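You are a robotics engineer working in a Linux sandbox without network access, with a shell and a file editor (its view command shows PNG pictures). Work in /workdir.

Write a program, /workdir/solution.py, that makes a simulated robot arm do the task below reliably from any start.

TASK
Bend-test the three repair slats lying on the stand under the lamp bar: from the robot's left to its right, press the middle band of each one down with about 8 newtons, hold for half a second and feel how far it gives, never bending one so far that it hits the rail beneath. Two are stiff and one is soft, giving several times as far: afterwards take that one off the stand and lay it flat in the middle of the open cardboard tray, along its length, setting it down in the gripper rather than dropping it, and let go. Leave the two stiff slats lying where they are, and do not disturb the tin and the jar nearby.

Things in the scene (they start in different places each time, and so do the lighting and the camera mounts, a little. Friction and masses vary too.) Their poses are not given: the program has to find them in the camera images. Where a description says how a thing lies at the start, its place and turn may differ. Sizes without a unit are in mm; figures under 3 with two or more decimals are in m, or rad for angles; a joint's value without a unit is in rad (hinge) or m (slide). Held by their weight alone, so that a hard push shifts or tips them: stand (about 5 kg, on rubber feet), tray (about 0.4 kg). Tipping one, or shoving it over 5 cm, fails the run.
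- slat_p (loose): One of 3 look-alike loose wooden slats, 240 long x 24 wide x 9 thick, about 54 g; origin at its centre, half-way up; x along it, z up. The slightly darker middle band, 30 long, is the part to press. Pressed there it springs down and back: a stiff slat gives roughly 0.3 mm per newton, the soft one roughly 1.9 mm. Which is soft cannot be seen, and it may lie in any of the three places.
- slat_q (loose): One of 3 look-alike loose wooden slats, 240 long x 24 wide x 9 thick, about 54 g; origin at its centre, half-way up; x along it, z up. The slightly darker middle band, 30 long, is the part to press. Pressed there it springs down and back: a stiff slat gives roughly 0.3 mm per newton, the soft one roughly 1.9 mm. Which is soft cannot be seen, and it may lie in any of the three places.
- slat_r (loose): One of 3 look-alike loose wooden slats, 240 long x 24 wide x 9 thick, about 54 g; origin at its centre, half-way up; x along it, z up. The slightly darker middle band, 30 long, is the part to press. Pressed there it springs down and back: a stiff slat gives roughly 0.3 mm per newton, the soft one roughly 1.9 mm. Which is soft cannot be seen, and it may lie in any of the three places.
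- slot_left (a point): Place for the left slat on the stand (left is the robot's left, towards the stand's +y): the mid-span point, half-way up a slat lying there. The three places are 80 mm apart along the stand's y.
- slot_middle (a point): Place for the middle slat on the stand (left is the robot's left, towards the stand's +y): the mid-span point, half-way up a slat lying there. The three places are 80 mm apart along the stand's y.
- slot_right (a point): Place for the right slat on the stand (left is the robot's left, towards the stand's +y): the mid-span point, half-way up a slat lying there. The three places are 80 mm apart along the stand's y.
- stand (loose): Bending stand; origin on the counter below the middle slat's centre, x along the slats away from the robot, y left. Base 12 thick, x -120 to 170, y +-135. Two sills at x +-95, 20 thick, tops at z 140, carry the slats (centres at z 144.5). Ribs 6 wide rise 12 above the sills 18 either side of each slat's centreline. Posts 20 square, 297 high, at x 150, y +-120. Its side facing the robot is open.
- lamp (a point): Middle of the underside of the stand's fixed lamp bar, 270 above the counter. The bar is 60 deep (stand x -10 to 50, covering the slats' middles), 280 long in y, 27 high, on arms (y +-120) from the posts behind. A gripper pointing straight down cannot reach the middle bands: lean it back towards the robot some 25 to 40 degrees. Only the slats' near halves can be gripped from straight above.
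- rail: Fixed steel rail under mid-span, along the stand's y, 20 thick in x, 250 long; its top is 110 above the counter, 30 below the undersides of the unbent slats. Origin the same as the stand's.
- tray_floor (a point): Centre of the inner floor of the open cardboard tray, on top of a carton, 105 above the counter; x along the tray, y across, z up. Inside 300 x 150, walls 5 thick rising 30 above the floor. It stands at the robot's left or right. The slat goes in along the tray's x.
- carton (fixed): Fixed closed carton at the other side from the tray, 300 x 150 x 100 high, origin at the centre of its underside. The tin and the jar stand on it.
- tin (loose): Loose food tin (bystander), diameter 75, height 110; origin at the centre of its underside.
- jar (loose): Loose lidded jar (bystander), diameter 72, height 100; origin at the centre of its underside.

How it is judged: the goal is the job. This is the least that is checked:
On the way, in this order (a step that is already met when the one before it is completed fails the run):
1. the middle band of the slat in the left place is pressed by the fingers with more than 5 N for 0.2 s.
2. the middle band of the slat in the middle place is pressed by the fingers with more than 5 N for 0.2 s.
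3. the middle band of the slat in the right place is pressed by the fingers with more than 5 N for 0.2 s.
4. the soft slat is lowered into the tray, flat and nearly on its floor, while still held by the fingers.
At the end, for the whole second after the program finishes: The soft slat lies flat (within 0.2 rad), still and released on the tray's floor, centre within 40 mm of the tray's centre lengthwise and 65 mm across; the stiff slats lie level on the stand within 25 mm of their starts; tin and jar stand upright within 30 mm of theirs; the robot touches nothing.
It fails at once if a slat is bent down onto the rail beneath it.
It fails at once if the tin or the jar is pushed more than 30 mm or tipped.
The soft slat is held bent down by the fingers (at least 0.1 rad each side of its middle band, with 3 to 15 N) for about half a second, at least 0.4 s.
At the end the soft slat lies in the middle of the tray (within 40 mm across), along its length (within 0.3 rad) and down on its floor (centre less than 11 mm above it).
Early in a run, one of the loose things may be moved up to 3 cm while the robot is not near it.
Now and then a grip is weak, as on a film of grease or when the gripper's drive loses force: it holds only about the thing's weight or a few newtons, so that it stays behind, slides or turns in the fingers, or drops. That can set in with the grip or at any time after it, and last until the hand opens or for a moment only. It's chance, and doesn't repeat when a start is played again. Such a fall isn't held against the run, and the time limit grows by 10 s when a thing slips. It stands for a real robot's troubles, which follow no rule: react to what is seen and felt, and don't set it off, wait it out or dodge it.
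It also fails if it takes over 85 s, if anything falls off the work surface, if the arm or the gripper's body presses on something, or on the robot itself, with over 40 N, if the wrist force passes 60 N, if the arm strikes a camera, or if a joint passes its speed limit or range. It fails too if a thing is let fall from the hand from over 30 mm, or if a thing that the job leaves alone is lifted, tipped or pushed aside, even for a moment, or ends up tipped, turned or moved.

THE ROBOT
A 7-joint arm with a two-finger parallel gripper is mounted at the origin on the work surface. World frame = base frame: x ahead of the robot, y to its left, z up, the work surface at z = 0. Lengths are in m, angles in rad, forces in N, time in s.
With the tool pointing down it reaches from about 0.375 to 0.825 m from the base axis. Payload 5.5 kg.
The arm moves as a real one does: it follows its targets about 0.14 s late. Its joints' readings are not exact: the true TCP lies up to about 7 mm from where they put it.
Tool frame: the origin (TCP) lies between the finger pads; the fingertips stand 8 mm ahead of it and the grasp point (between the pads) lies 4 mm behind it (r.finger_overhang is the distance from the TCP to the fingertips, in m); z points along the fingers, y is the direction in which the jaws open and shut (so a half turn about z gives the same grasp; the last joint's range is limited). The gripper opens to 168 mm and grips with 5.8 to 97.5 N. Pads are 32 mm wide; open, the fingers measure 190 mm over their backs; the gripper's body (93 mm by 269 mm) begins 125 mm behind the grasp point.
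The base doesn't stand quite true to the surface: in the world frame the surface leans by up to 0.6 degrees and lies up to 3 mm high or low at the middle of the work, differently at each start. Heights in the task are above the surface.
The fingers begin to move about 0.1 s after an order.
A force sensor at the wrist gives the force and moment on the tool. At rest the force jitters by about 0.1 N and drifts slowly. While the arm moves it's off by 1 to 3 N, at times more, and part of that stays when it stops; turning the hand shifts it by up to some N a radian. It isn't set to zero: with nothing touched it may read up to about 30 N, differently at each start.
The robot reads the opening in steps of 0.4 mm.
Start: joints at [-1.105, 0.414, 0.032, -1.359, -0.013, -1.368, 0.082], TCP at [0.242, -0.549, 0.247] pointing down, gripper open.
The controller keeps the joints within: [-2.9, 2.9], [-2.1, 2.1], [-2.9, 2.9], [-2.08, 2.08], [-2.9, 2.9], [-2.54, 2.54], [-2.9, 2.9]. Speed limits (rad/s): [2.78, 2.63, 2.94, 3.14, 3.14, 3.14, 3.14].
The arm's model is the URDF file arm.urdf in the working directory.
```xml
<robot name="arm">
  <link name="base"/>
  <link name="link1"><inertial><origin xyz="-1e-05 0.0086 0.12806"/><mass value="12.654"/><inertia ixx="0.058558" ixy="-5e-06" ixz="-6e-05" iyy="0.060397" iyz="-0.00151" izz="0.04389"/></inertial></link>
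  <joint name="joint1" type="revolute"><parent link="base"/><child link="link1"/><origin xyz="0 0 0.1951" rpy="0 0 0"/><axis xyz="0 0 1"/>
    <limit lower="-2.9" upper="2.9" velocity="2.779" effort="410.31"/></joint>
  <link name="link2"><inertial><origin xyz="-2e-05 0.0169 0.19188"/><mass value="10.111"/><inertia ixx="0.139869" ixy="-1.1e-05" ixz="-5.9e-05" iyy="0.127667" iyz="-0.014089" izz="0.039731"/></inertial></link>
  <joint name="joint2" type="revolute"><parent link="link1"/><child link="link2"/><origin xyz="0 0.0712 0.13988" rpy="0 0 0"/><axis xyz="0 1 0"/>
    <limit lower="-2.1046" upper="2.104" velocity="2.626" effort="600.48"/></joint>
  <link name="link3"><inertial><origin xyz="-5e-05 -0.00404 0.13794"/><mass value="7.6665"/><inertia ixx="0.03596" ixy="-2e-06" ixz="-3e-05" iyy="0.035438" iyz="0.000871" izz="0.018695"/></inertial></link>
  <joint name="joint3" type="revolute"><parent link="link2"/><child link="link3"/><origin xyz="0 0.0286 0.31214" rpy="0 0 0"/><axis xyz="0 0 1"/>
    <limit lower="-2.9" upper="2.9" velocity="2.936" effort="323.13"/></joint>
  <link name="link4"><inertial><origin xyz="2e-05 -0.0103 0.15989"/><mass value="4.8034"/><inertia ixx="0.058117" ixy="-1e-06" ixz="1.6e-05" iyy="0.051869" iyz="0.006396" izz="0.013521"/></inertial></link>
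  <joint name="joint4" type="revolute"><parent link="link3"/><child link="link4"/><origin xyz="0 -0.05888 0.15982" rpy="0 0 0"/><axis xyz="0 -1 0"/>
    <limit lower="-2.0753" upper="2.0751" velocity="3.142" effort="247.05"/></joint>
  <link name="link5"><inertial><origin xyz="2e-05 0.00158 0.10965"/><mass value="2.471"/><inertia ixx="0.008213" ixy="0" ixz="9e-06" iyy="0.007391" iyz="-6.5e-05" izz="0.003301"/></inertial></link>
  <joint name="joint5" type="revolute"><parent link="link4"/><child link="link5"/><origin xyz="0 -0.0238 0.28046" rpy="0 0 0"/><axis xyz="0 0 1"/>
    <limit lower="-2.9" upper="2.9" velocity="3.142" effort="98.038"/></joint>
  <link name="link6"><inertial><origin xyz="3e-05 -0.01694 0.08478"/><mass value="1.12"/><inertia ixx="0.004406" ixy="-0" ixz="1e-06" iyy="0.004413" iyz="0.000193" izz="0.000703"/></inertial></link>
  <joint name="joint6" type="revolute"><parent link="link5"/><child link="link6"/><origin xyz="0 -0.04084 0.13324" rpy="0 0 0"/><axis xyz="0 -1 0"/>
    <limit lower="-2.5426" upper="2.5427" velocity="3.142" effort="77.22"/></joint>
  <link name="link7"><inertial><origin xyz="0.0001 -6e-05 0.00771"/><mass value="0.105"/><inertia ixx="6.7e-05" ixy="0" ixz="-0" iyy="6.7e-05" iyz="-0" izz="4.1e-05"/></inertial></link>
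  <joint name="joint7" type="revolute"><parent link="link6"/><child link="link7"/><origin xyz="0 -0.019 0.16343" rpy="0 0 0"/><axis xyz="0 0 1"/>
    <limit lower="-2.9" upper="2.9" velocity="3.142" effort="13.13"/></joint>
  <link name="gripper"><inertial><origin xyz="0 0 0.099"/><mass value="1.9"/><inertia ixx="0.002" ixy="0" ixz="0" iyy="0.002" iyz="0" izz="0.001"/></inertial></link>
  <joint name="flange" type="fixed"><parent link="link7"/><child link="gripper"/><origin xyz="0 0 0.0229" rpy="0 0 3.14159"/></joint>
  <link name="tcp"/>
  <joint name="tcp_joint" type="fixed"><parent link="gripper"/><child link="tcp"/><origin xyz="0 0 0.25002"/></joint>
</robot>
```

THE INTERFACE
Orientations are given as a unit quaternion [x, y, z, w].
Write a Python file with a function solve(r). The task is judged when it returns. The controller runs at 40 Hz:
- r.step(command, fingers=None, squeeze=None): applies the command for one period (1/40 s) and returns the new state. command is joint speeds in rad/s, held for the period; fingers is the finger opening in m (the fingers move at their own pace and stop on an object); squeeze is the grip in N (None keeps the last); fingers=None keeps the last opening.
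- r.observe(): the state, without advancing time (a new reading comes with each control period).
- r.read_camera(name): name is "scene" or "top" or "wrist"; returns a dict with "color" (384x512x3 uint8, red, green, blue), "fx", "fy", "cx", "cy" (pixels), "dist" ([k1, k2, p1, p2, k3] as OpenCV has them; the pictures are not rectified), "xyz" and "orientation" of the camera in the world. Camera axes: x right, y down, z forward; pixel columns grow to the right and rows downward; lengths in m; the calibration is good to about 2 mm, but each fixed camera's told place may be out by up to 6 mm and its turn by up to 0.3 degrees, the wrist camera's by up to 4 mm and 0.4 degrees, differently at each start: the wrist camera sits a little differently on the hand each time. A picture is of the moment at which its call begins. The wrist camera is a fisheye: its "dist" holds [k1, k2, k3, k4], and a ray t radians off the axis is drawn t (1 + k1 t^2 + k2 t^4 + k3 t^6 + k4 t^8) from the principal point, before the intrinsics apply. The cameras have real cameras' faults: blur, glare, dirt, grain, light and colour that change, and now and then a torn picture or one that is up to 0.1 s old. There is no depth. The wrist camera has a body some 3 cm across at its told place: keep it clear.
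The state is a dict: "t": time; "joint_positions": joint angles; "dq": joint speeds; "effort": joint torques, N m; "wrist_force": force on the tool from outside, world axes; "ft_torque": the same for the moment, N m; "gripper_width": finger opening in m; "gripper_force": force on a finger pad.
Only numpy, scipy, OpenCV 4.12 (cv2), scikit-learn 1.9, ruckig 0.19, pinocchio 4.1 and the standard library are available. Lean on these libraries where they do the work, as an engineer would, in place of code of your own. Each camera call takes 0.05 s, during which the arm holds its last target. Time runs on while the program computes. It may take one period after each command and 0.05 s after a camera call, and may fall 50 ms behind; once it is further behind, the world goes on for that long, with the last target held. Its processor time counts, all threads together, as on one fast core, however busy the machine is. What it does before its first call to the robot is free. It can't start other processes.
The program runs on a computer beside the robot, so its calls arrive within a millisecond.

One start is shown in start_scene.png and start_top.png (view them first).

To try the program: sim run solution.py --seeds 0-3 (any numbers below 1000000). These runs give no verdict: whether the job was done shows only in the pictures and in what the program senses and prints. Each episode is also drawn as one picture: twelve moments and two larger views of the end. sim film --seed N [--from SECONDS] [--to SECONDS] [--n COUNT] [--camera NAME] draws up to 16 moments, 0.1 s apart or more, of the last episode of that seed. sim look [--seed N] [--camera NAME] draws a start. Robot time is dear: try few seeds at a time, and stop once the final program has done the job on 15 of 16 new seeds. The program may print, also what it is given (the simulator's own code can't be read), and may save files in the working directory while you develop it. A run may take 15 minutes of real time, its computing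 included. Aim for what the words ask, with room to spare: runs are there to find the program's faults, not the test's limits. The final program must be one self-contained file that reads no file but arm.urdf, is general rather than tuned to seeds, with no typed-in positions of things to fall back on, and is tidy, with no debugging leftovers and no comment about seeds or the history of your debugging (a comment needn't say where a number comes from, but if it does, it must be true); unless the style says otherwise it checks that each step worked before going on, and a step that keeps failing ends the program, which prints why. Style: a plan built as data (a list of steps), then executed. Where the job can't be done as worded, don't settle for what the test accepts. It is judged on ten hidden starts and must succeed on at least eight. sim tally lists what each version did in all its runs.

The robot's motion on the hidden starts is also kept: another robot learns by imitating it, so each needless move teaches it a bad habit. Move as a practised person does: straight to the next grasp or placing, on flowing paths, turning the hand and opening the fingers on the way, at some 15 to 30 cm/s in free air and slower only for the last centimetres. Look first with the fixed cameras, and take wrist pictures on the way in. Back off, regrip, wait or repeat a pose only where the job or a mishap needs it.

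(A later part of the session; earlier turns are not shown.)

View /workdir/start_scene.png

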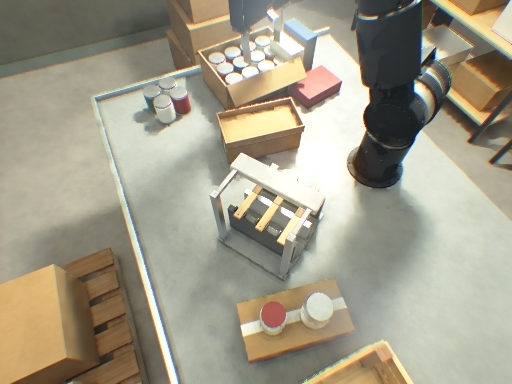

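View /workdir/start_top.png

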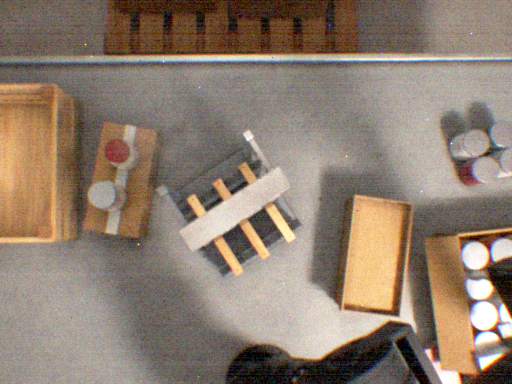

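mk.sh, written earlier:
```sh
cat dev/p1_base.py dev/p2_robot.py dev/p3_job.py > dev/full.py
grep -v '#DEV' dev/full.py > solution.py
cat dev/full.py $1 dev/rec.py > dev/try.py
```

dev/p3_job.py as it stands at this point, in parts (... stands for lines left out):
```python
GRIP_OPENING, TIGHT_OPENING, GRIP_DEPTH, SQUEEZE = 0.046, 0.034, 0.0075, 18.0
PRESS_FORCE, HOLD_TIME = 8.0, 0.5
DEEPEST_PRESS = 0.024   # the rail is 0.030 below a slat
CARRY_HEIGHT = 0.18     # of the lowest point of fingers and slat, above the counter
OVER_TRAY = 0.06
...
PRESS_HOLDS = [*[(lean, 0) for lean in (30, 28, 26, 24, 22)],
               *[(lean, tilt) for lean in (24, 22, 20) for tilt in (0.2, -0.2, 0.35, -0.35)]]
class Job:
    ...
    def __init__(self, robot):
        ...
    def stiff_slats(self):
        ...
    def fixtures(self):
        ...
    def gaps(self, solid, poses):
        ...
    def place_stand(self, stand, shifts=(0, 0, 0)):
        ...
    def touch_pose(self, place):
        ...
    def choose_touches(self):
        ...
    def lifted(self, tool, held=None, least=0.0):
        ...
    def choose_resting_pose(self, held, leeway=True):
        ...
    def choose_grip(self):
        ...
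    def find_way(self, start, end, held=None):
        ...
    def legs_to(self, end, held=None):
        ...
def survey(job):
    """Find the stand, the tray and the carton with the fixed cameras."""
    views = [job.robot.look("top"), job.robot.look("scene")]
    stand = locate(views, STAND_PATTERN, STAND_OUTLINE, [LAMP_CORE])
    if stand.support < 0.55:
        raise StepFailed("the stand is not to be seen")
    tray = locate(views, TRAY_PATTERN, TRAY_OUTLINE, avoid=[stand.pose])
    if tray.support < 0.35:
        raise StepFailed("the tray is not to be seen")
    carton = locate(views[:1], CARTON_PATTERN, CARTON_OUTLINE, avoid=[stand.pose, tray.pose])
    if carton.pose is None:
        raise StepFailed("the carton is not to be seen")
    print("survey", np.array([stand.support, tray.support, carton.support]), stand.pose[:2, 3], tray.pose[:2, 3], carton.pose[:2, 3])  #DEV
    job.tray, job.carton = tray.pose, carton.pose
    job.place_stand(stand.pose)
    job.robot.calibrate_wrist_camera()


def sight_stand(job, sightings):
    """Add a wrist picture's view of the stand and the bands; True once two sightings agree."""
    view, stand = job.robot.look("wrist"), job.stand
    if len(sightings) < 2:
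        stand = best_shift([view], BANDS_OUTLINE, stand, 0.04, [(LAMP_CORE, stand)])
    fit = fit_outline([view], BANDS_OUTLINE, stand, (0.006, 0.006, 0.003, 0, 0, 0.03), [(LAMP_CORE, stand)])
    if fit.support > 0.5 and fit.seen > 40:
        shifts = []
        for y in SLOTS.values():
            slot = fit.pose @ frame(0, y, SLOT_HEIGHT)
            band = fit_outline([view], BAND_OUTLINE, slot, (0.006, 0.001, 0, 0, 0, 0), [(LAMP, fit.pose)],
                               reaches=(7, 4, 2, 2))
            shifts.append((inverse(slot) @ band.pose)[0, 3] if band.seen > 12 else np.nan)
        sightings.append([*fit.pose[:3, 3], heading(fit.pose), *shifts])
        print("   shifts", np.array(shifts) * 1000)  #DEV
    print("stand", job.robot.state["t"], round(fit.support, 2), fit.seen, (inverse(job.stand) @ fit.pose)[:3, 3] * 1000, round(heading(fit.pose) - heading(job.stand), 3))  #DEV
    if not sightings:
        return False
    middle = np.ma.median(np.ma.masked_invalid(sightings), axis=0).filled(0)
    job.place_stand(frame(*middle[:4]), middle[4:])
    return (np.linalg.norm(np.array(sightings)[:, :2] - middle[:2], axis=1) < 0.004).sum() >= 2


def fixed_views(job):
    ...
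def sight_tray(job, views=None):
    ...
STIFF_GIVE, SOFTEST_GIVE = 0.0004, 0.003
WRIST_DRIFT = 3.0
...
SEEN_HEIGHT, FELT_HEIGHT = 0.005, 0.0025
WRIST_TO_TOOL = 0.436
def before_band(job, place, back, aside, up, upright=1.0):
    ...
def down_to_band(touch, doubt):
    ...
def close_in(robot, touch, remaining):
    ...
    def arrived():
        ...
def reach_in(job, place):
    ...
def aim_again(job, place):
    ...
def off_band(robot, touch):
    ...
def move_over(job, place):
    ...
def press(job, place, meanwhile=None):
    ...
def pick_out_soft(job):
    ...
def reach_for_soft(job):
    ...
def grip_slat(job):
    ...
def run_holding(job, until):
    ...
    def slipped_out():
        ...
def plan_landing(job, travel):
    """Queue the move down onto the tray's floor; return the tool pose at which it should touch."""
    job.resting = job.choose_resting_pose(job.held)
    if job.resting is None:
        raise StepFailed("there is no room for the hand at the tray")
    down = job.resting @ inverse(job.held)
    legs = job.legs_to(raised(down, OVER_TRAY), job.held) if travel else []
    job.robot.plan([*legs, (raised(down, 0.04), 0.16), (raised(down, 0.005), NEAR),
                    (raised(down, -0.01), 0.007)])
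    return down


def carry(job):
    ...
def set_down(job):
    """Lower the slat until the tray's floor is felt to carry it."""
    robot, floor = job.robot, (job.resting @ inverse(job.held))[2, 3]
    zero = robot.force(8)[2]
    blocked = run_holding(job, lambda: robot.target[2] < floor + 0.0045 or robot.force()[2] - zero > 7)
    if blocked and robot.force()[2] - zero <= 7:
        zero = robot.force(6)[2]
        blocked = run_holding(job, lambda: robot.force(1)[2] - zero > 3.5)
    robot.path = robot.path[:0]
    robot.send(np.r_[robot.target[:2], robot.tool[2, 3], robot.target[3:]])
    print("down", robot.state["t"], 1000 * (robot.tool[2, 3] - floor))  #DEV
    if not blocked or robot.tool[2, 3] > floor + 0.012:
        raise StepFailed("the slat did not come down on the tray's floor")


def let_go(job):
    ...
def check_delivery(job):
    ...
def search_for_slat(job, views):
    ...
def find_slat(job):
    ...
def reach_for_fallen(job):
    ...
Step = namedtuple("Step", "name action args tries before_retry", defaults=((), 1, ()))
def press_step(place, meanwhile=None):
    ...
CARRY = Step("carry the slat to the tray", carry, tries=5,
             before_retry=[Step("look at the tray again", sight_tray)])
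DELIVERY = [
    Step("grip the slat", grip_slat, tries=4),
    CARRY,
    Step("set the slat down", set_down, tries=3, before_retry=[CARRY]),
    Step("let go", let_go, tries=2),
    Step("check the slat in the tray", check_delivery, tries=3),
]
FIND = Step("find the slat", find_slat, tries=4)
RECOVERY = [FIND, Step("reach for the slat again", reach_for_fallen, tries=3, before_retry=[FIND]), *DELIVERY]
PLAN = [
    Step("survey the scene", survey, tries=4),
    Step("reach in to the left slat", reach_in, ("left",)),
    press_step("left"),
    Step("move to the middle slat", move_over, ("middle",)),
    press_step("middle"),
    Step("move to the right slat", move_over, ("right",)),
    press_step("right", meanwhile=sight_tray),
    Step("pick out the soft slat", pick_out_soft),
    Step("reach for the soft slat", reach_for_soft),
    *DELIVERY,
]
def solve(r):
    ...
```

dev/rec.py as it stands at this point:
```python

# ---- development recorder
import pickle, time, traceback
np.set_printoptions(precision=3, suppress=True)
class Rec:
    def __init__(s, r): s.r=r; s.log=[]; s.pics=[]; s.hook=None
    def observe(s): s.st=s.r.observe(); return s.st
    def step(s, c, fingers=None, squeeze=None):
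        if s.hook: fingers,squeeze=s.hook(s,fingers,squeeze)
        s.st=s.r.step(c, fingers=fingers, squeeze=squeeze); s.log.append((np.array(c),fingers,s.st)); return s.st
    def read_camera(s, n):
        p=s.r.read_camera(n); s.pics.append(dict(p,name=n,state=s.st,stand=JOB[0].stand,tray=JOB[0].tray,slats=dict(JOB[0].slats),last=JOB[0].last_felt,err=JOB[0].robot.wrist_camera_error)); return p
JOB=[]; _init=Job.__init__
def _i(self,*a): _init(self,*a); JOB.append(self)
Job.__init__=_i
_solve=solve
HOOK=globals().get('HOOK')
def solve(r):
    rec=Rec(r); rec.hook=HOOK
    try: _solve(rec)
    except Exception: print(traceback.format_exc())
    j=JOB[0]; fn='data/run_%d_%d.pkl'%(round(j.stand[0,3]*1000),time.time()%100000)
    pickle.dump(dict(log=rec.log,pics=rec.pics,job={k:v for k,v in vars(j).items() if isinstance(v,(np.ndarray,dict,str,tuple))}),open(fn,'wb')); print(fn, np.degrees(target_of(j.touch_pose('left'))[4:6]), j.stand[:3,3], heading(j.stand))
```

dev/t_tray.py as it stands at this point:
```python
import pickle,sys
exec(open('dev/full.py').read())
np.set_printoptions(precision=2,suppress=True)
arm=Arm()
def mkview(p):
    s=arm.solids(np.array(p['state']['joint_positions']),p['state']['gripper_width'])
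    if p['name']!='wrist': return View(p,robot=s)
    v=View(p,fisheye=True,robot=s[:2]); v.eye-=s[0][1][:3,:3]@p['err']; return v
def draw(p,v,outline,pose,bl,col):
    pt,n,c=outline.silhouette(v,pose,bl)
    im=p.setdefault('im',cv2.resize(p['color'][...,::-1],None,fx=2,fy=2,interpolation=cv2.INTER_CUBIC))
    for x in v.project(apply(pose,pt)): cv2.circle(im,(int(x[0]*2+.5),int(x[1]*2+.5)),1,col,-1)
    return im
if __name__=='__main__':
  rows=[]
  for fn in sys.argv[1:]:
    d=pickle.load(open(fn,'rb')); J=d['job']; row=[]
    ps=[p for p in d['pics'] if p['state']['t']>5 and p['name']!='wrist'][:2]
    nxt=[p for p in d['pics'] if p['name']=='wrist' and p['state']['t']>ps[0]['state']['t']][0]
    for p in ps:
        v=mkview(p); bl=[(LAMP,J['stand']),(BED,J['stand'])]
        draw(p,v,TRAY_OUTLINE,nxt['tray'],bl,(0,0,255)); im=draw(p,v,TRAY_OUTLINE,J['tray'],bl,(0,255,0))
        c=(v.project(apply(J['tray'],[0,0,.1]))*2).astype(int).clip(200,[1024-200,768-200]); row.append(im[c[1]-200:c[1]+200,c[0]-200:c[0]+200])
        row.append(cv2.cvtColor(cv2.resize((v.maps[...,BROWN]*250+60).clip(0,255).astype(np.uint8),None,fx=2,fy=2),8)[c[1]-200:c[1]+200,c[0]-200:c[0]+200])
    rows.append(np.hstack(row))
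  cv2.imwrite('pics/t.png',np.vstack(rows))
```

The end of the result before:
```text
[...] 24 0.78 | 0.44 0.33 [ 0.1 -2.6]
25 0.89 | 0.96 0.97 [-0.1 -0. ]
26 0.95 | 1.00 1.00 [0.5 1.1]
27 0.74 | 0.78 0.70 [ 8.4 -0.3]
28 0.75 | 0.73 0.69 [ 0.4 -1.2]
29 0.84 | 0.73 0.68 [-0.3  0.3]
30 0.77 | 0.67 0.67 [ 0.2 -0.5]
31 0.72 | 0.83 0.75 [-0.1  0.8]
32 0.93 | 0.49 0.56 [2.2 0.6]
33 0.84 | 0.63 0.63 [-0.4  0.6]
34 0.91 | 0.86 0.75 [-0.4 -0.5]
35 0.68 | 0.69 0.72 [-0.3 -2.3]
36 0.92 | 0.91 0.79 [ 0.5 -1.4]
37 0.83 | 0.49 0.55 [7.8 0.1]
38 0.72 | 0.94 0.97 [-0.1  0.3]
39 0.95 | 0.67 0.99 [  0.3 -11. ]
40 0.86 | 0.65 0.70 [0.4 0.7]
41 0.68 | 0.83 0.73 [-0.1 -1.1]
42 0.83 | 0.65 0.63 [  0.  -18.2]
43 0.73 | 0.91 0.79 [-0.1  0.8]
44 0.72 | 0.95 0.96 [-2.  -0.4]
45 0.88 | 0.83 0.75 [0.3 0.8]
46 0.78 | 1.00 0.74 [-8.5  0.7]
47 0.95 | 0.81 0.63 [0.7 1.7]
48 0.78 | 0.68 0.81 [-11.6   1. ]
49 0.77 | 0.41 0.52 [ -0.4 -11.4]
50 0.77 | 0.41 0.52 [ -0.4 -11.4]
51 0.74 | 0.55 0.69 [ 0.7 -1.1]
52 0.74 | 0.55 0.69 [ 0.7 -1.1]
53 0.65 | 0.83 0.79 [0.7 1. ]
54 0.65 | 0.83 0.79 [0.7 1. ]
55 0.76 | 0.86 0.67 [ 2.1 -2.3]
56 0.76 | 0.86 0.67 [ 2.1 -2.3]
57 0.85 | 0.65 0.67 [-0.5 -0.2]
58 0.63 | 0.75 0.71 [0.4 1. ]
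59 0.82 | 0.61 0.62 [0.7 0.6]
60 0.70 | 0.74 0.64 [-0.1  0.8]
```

```bash
cd /workdir && python3 - <<'E'
s=open('dev/p3_job.py').read()
s=s.replace("stand.support < 0.55","stand.support < 0.45").replace("tray.support < 0.35","tray.support < 0.25")
s=s.replace("if fit.support > 0.5 and fit.seen > 40:\n        shifts","if fit.support > 0.45 and fit.seen > 40:\n        shifts")
s=s.replace("""(raised(down, 0.005), NEAR),
                    (raised(down, -0.01), 0.007)])""","""(raised(down, 0.007), NEAR),
                    (raised(down, -0.012), 0.009)])""")
s=s.replace("floor + 0.0045","floor + 0.0065")
open('dev/p3_job.py','w').write(s)
E
cat > dev/drop.py.in <<'E'

_drop={}
def HOOK(rec,fingers,squeeze):
    j=JOB[0]; t=rec.st['t']
    if j.held is not None and 't' not in _drop: _drop['t']=t+DELAY
    if 't' in _drop and _drop['t']<=t<_drop['t']+0.25:
        if 'said' not in _drop: _drop['said']=1; print('DROP',t)
        return 0.032,squeeze
    return fingers,squeeze
E
drop(){ (echo "DELAY=$1"; cat dev/drop.py.in) > dev/drop.py; sh dev/mk.sh dev/drop.py; sim run dev/try.py --seeds $2 | grep -v 'shifts\|stand [0-9]'; }
drop 0.0 44; drop 0.8 29
```

```text
seed 44: ran (46.86 s, 20.73 s of it while the program computed)
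  peaks (forces smoothed over 0.04 s; joint_speed as a share of its limit): {'wrist_N': 38.29, 'joint_speed': 0.54}
  printed:
    survey [0.824 0.388 0.878] [0.473 0.079] [0.555 0.381] [ 0.6   -0.235]
    pads [-0.705 -2.75  -1.297] 0.8958333333333334
    press left 5.9 [ 0.458 -4.176  8.121  8.121  8.748  3.718]
    press middle 8.475 [ 2.769  0.762  8.008  8.008  7.19  22.177]
    tray 10.525 0.49 337 [-15.477  38.366   0.   ] 0.006
    press right 10.8 [0.46  0.573 9.007 8.999 8.589 4.143]
    give in mm/N: left 0.46, middle 2.77, right 0.46
    grip 12.3 0.023374 18.002030953218764
    DROP 12.3
    12.9 s, carry the slat to the tray: the slat slipped out of the fingers
    tray 14.825 0.6 391 [ 2.016 15.416  0.   ] 0.004
    search 14.825 8.58403730392456 [ 0.025 -0.004  0.128] [-0.022 -0.36   0.128] 0.2682376857136692 0.4000000059604641
    23.6 s, reach for the slat again: there is no grip on the slat that the hand can get to
    tray 24.35 0.59 391 [0.71  0.038 0.   ] 0.001
    search 24.35 8.78314995765686 [ 0.022 -0.003  0.128] [-0.027 -0.361  0.128] 0.25190148984963145 0.40000000596046464
    32.4 s, reach for the slat again: there is no grip on the slat that the hand can get to
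    tray 33.175 0.61 391 [-0.224  0.246  0.   ] -0.0
    search 33.175 8.459553480148315 [ 0.022 -0.002  0.128] [-0.027 -0.36   0.128] 0.24867427548457527 0.40000000596046437
    grip 41.0333 0.023374 17.78435196063368
    tray 43.4333 0.6 88 [-1.365 -6.632  0.   ] 0.021
    down 45.2083 -3.335531927742913
    45.5 s, let go: the hand bumped into something
    45.6 s, let go: the hand bumped into something
    Giving up: could not let go.
    data/run_469_19654.pkl [26.  0.] [ 0.469  0.078 -0.003] 0.20082523134194735
seed 44 drawn, picture: /workdir/pics/film_22_44.png
1 run
seed 29: ran (27.8 s, 2.77 s of it while the program computed)
  peaks (forces smoothed over 0.04 s; joint_speed as a share of its limit): {'wrist_N': 16.79, 'joint_speed': 0.54}
  printed:
    survey [0.798 0.647 0.797] [0.48  0.041] [ 0.371 -0.31 ] [0.475 0.41 ]
    pads [-1.953 -0.08  -0.609] 0.6875
    press left 6.2583 [ 2.721 -3.315  7.987  7.987  8.12  21.732]
    press middle 8.6083 [0.45  0.927 8.289 8.288 7.934 3.73 ]
    tray 10.4583 0.71 250 [-6.037 31.214  0.   ] -0.015
    press right 10.7333 [0.466 0.837 8.522 8.521 8.534 3.967]
    give in mm/N: left 2.72, middle 0.45, right 0.47
    grip 12.6083 0.023374 18.01775076109209
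    DROP 13.4083
    14.1 s, carry the slat to the tray: the slat slipped out of the fingers
    tray 16.0333 0.64 299 [-4.48   0.846  0.   ] 0.003
    search 16.0333 8.75348836183548 [-0.031 -0.049  0.15 ] [0.059 0.284 0.15 ] -0.28292522320681796 0.03999999910593275
    grip 21.675 0.023751 17.998866140842438
    tray 23.3 0.5 129 [ 0.235 -0.702  0.   ] 0.021
    down 24.525 0.8360665080375806
    25.6 s, let go: the hand bumped into something
    check 0.83 132 [ -0.687  -4.396 112.776] 0.01
    Done: the left slat was the soft one and lies in the tray.
    data/run_477_19691.pkl [26.109  0.289] [0.477 0.045 0.   ] -0.18955324291788017
seed 29 drawn, picture: /workdir/pics/film_23_29.png
1 run
```

```bash
cd /workdir && sim film --seed 44 --from 12 --to 47 --n 16 --camera wrist; sim film --seed 29 --from 13 --to 27.5 --n 16 --camera top; python3 dev/plot.py 11.5 27 data/run_477_19691.pkl; cp pics/z.png pics/z2.png; python3 dev/plot.py 39 47 data/run_469_19654.pkl
```

```text
picture: /workdir/pics/part_1_44.png
picture: /workdir/pics/part_2_29.png
Traceback (most recent call last):
  File "/workdir/dev/plot.py", line 22, in <module>
    d,t,P,T,F,w,g=load(fn);t0,t1=float(sys.argv[1]),float(sys.argv[2]);F=F-F[np.searchsorted(t,t0)]
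                  ~~~~^^^^
  File "/workdir/dev/plot.py", line 5, in load
    d=pickle.load(open(fn,'rb'));L=d['log'];t=np.array([l[2]['t'] for l in L]);q=np.array([l[2]['joint_positions'] for l in L])
ModuleNotFoundError: No module named 'program'
Traceback (most recent call last):
  File "/workdir/dev/plot.py", line 22, in <module>
    d,t,P,T,F,w,g=load(fn);t0,t1=float(sys.argv[1]),float(sys.argv[2]);F=F-F[np.searchsorted(t,t0)]
                  ~~~~^^^^
  File "/workdir/dev/plot.py", line 5, in load
    d=pickle.load(open(fn,'rb'));L=d['log'];t=np.array([l[2]['t'] for l in L]);q=np.array([l[2]['joint_positions'] for l in L])
ModuleNotFoundError: No module named 'program'
```

```bash
cd /workdir && sed -i "s/(np.ndarray,dict,str,tuple)/(np.ndarray,dict,str)/" dev/rec.py && sed -i "s/^arm=Arm()/arm=Arm();sys.modules['program']=sys.modules['__main__']/" dev/plot.py dev/t_tray.py && python3 dev/plot.py 11.5 27 data/run_477_19691.pkl; cp pics/z.png pics/z2.png; python3 dev/plot.py 39 47 data/run_469_19654.pkl; python3 -c "
import cv2,numpy as np
cv2.imwrite('pics/z.png',np.vstack([cv2.imread('pics/z.png'),cv2.imread('pics/z2.png')]))"
```

View /workdir/pics/part_1_44.png

View /workdir/pics/part_2_29.png

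View /workdir/pics/z.png

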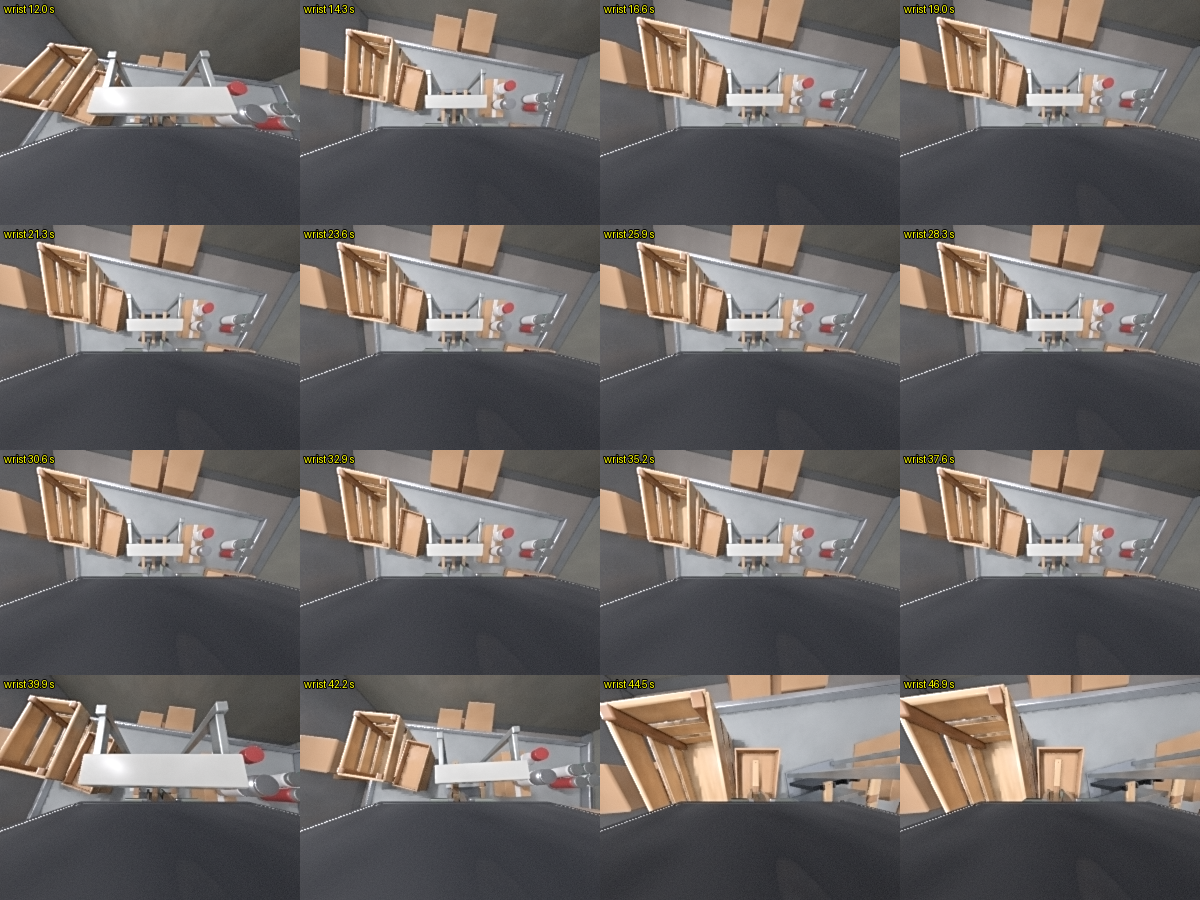

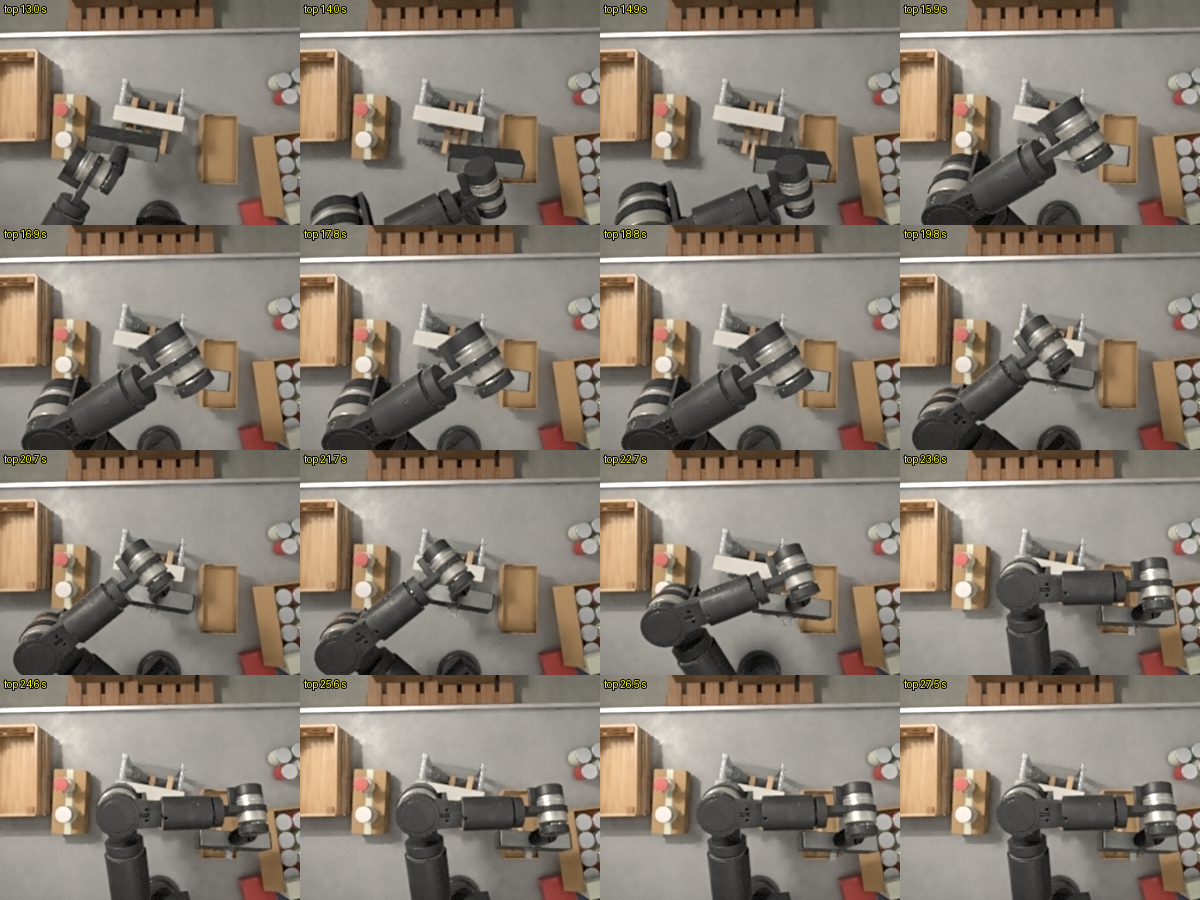

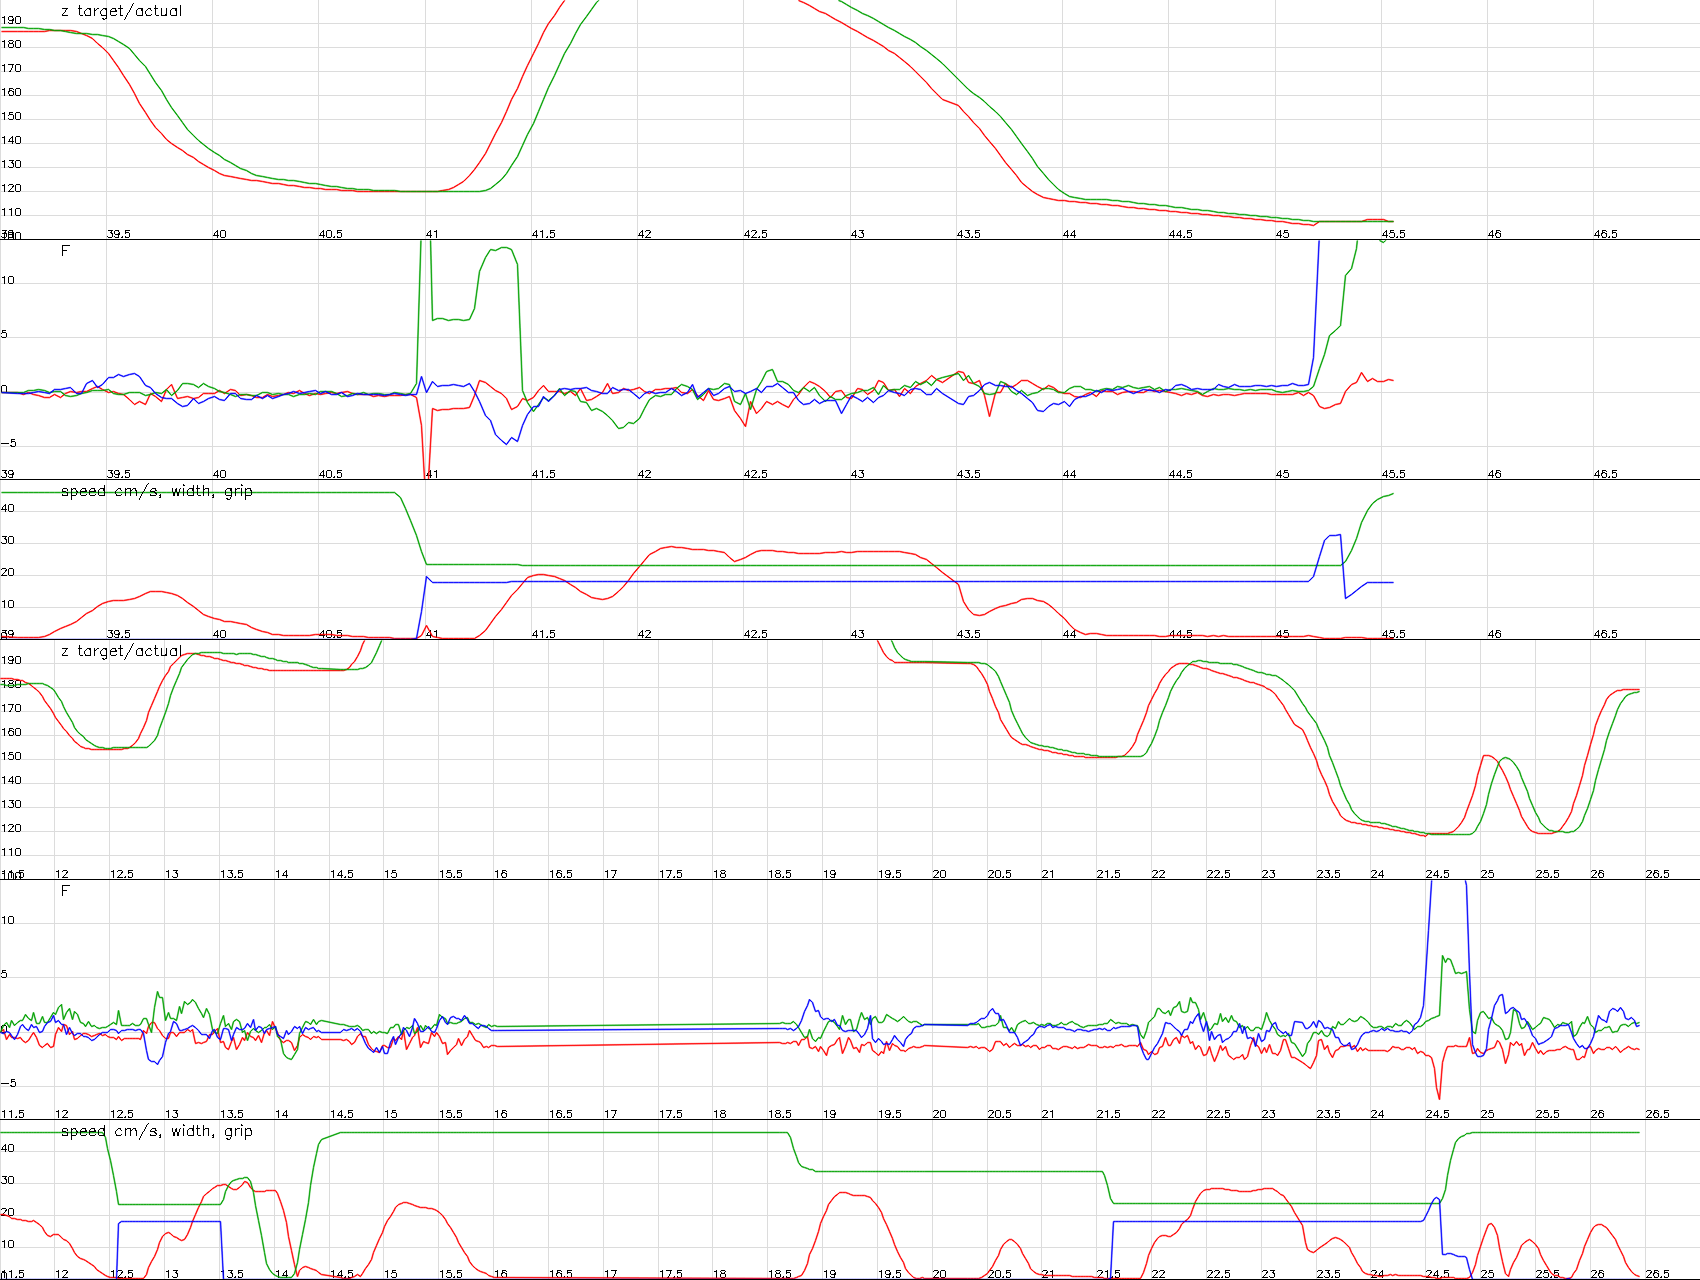

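```bash
cd /workdir && cat > dev/t_show.py <<'E'
exec(open('dev/t_tray.py').read().split("if __name__")[0])
d=pickle.load(open(sys.argv[1],'rb'));t0,t1=map(float,sys.argv[2:4]);ims=[]
for p in d['pics']:
    if t0<p['state']['t']<t1:
        v=mkview(p);im=cv2.resize(p['color'][...,::-1],None,fx=3,fy=3,interpolation=cv2.INTER_CUBIC)
        s=p['slats'][d['job']['soft']]
        for x in v.project(apply(s,[(a,b,.0045) for a in np.linspace(-.12,.12,9) for b in (-.012,.012)])): cv2.circle(im,(int(x[0]*3+1),int(x[1]*3+1)),1,(0,255,0),-1)
        c=(v.project(s[:3,3])*3).astype(int).clip(220,[1536-220,1152-220]); im=im[c[1]-220:c[1]+220,c[0]-220:c[0]+220].copy()
        cv2.putText(im,'%s %.1f'%(p['name'],p['state']['t']),(5,15),0,.5,(0,255,255));ims.append(im)
ims=ims[:12];ims+=[ims[0]*0]*(-len(ims)%4)
cv2.imwrite('pics/t.png',np.vstack([np.hstack(ims[i:i+4]) for i in range(0,len(ims),4)]))
E
python3 dev/t_show.py data/run_469_19654.pkl 12 16
```

View /workdir/pics/t.png

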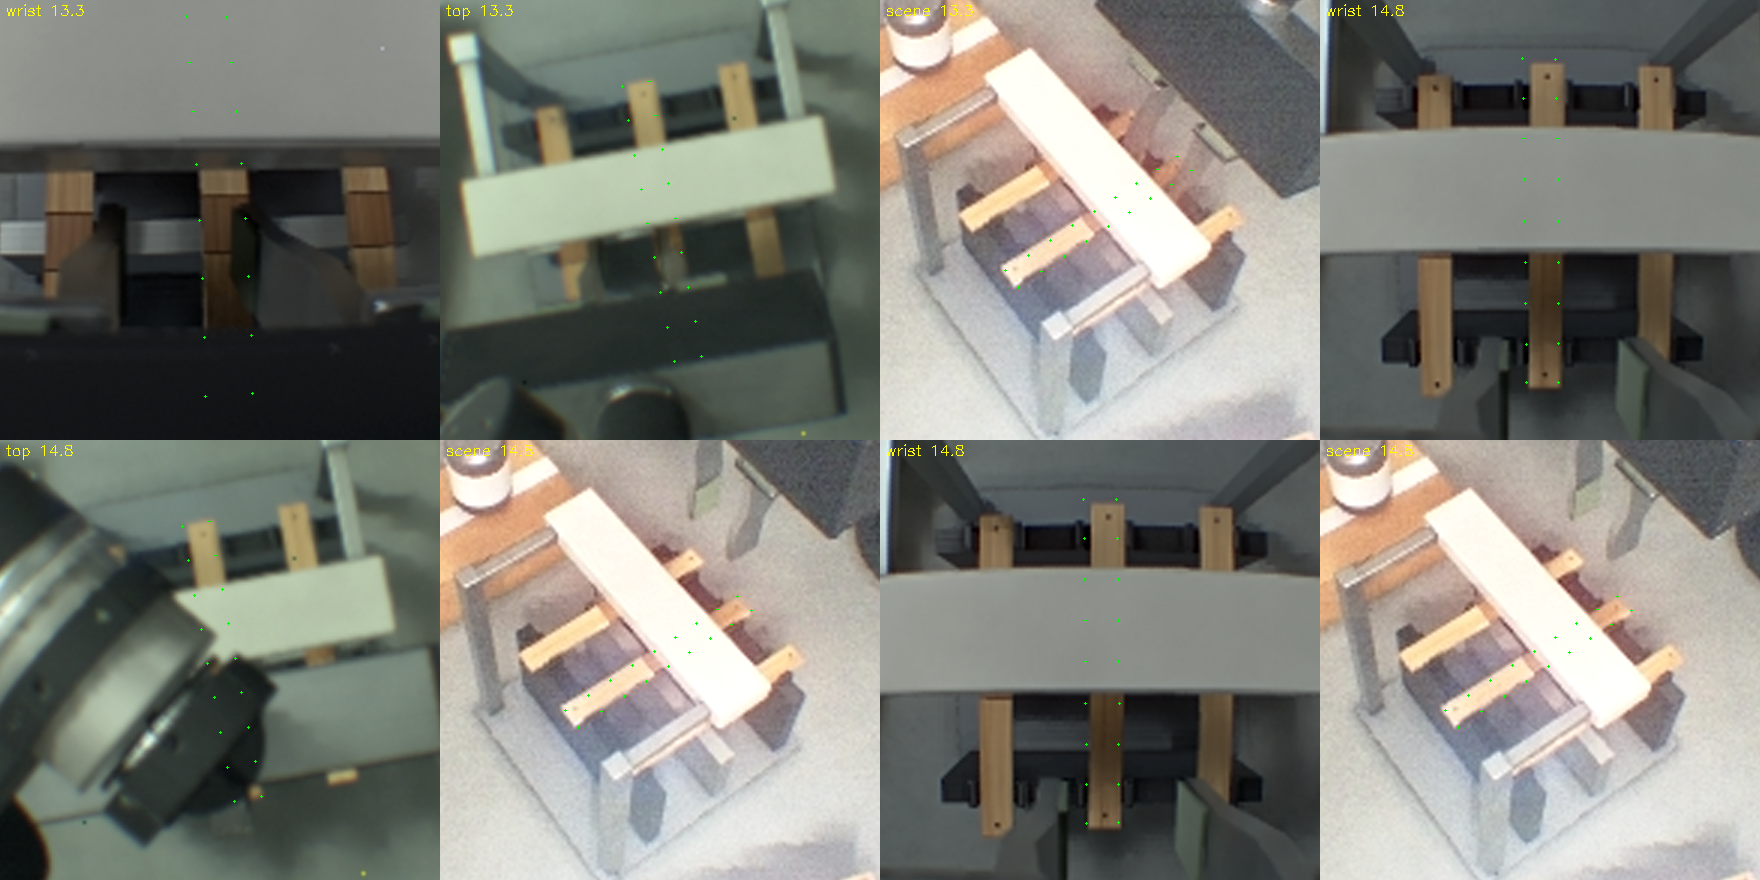

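```bash
cd /workdir && cat > dev/t_s.py <<'E'
exec(open('dev/t_tray.py').read().split("if __name__")[0])
import time
np.set_printoptions(precision=3,suppress=True)
def setup(fn):
    d=pickle.load(open(fn,'rb'));J=d['job']
    ps=[p for p in d['pics'] if p['state']['t']>12.8]
    ps=ps[:3]+ps[6:8]; p=ps[-1]
    job=Job.__new__(Job); job.__dict__.update(J); job.slats=p['slats']; job.stand=p['stand']; job.tray=p['tray']; job.last_felt=p['last']
    views=[mkview(p) for p in ps]
    for v in views[1:3]:
        fit = fit_outline([v], STAND_OUTLINE, job.stand, (0.01, 0.01, 0, 0, 0, 0), [(LAMP_CORE, job.stand)])
        print('shift',fit.support,fit.seen,(job.stand[:3, 3] - fit.pose[:3, 3])*1000)
        if fit.support > 0.55 and fit.seen > 30: v.eye += job.stand[:3, 3] - fit.pose[:3, 3]
    stiff=job.stiff_slats()
    supports = [(BED, job.stand), (TRAY, job.tray), (CARTON, job.carton), *[(SLAT, pose) for pose in stiff]]
    return job,views,FallenSlatSearch(job.last_felt, job.stand[2, 3], supports, job.fixtures(), stiff),ps
if __name__=='__main__':
  job,views,S,ps=setup('data/run_469_19654.pkl')
  t=time.process_time();pose,sc=S.find(views,.06);print(time.process_time()-t)
  true=job.slats[job.soft]
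  for P in (pose,true,S.settle(np.array([[*true[:2,3],heading(true)]]))[0]):
    print((inverse(job.stand)@P)[:3,3],P[:3,0],[S.score([v],P[None])[0].round(2) for v in views])
    print('   ',[(round(f.support,2),f.seen) for f in [fit_outline([v],SLAT_OUTLINE,P,(0.003, 0.002, 0, 0, 0, 0.01),job.fixtures()) for v in views]])
E
OMP_NUM_THREADS=1 python3 dev/t_s.py
```

```text
shift 0.8854166666666666 96 [-4.293  1.574  0.   ]
shift 0.6785714285714286 140 [-3.833  3.043  0.   ]
2.10848322
[ 0.025 -0.004  0.128] [0.888 0.244 0.389] [np.float64(1.93), np.float64(0.95), np.float64(1.43), np.float64(2.84), np.float64(1.44)]
    [(np.float64(0.54), 13), (np.float64(0.52), 52), (np.float64(0.92), 79), (np.float64(0.48), 65), (np.float64(0.92), 80)]
[0.002 0.    0.144] [0.98  0.199 0.   ] [np.float64(0.65), np.float64(1.3), np.float64(1.81), np.float64(3.89), np.float64(1.96)]
    [(np.float64(0.8), 10), (np.float64(0.79), 19), (np.float64(1.0), 61), (np.float64(0.9), 61), (np.float64(0.94), 69)]
[0.002 0.    0.124] [0.71  0.145 0.689] [np.float64(1.93), np.float64(0.65), np.float64(-0.59), np.float64(0.77), np.float64(-0.4)]
    [(np.float64(0.57), 14), (np.float64(0.65), 20), (np.float64(0.36), 67), (np.float64(0.4), 50), (np.float64(0.37), 67)]
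```

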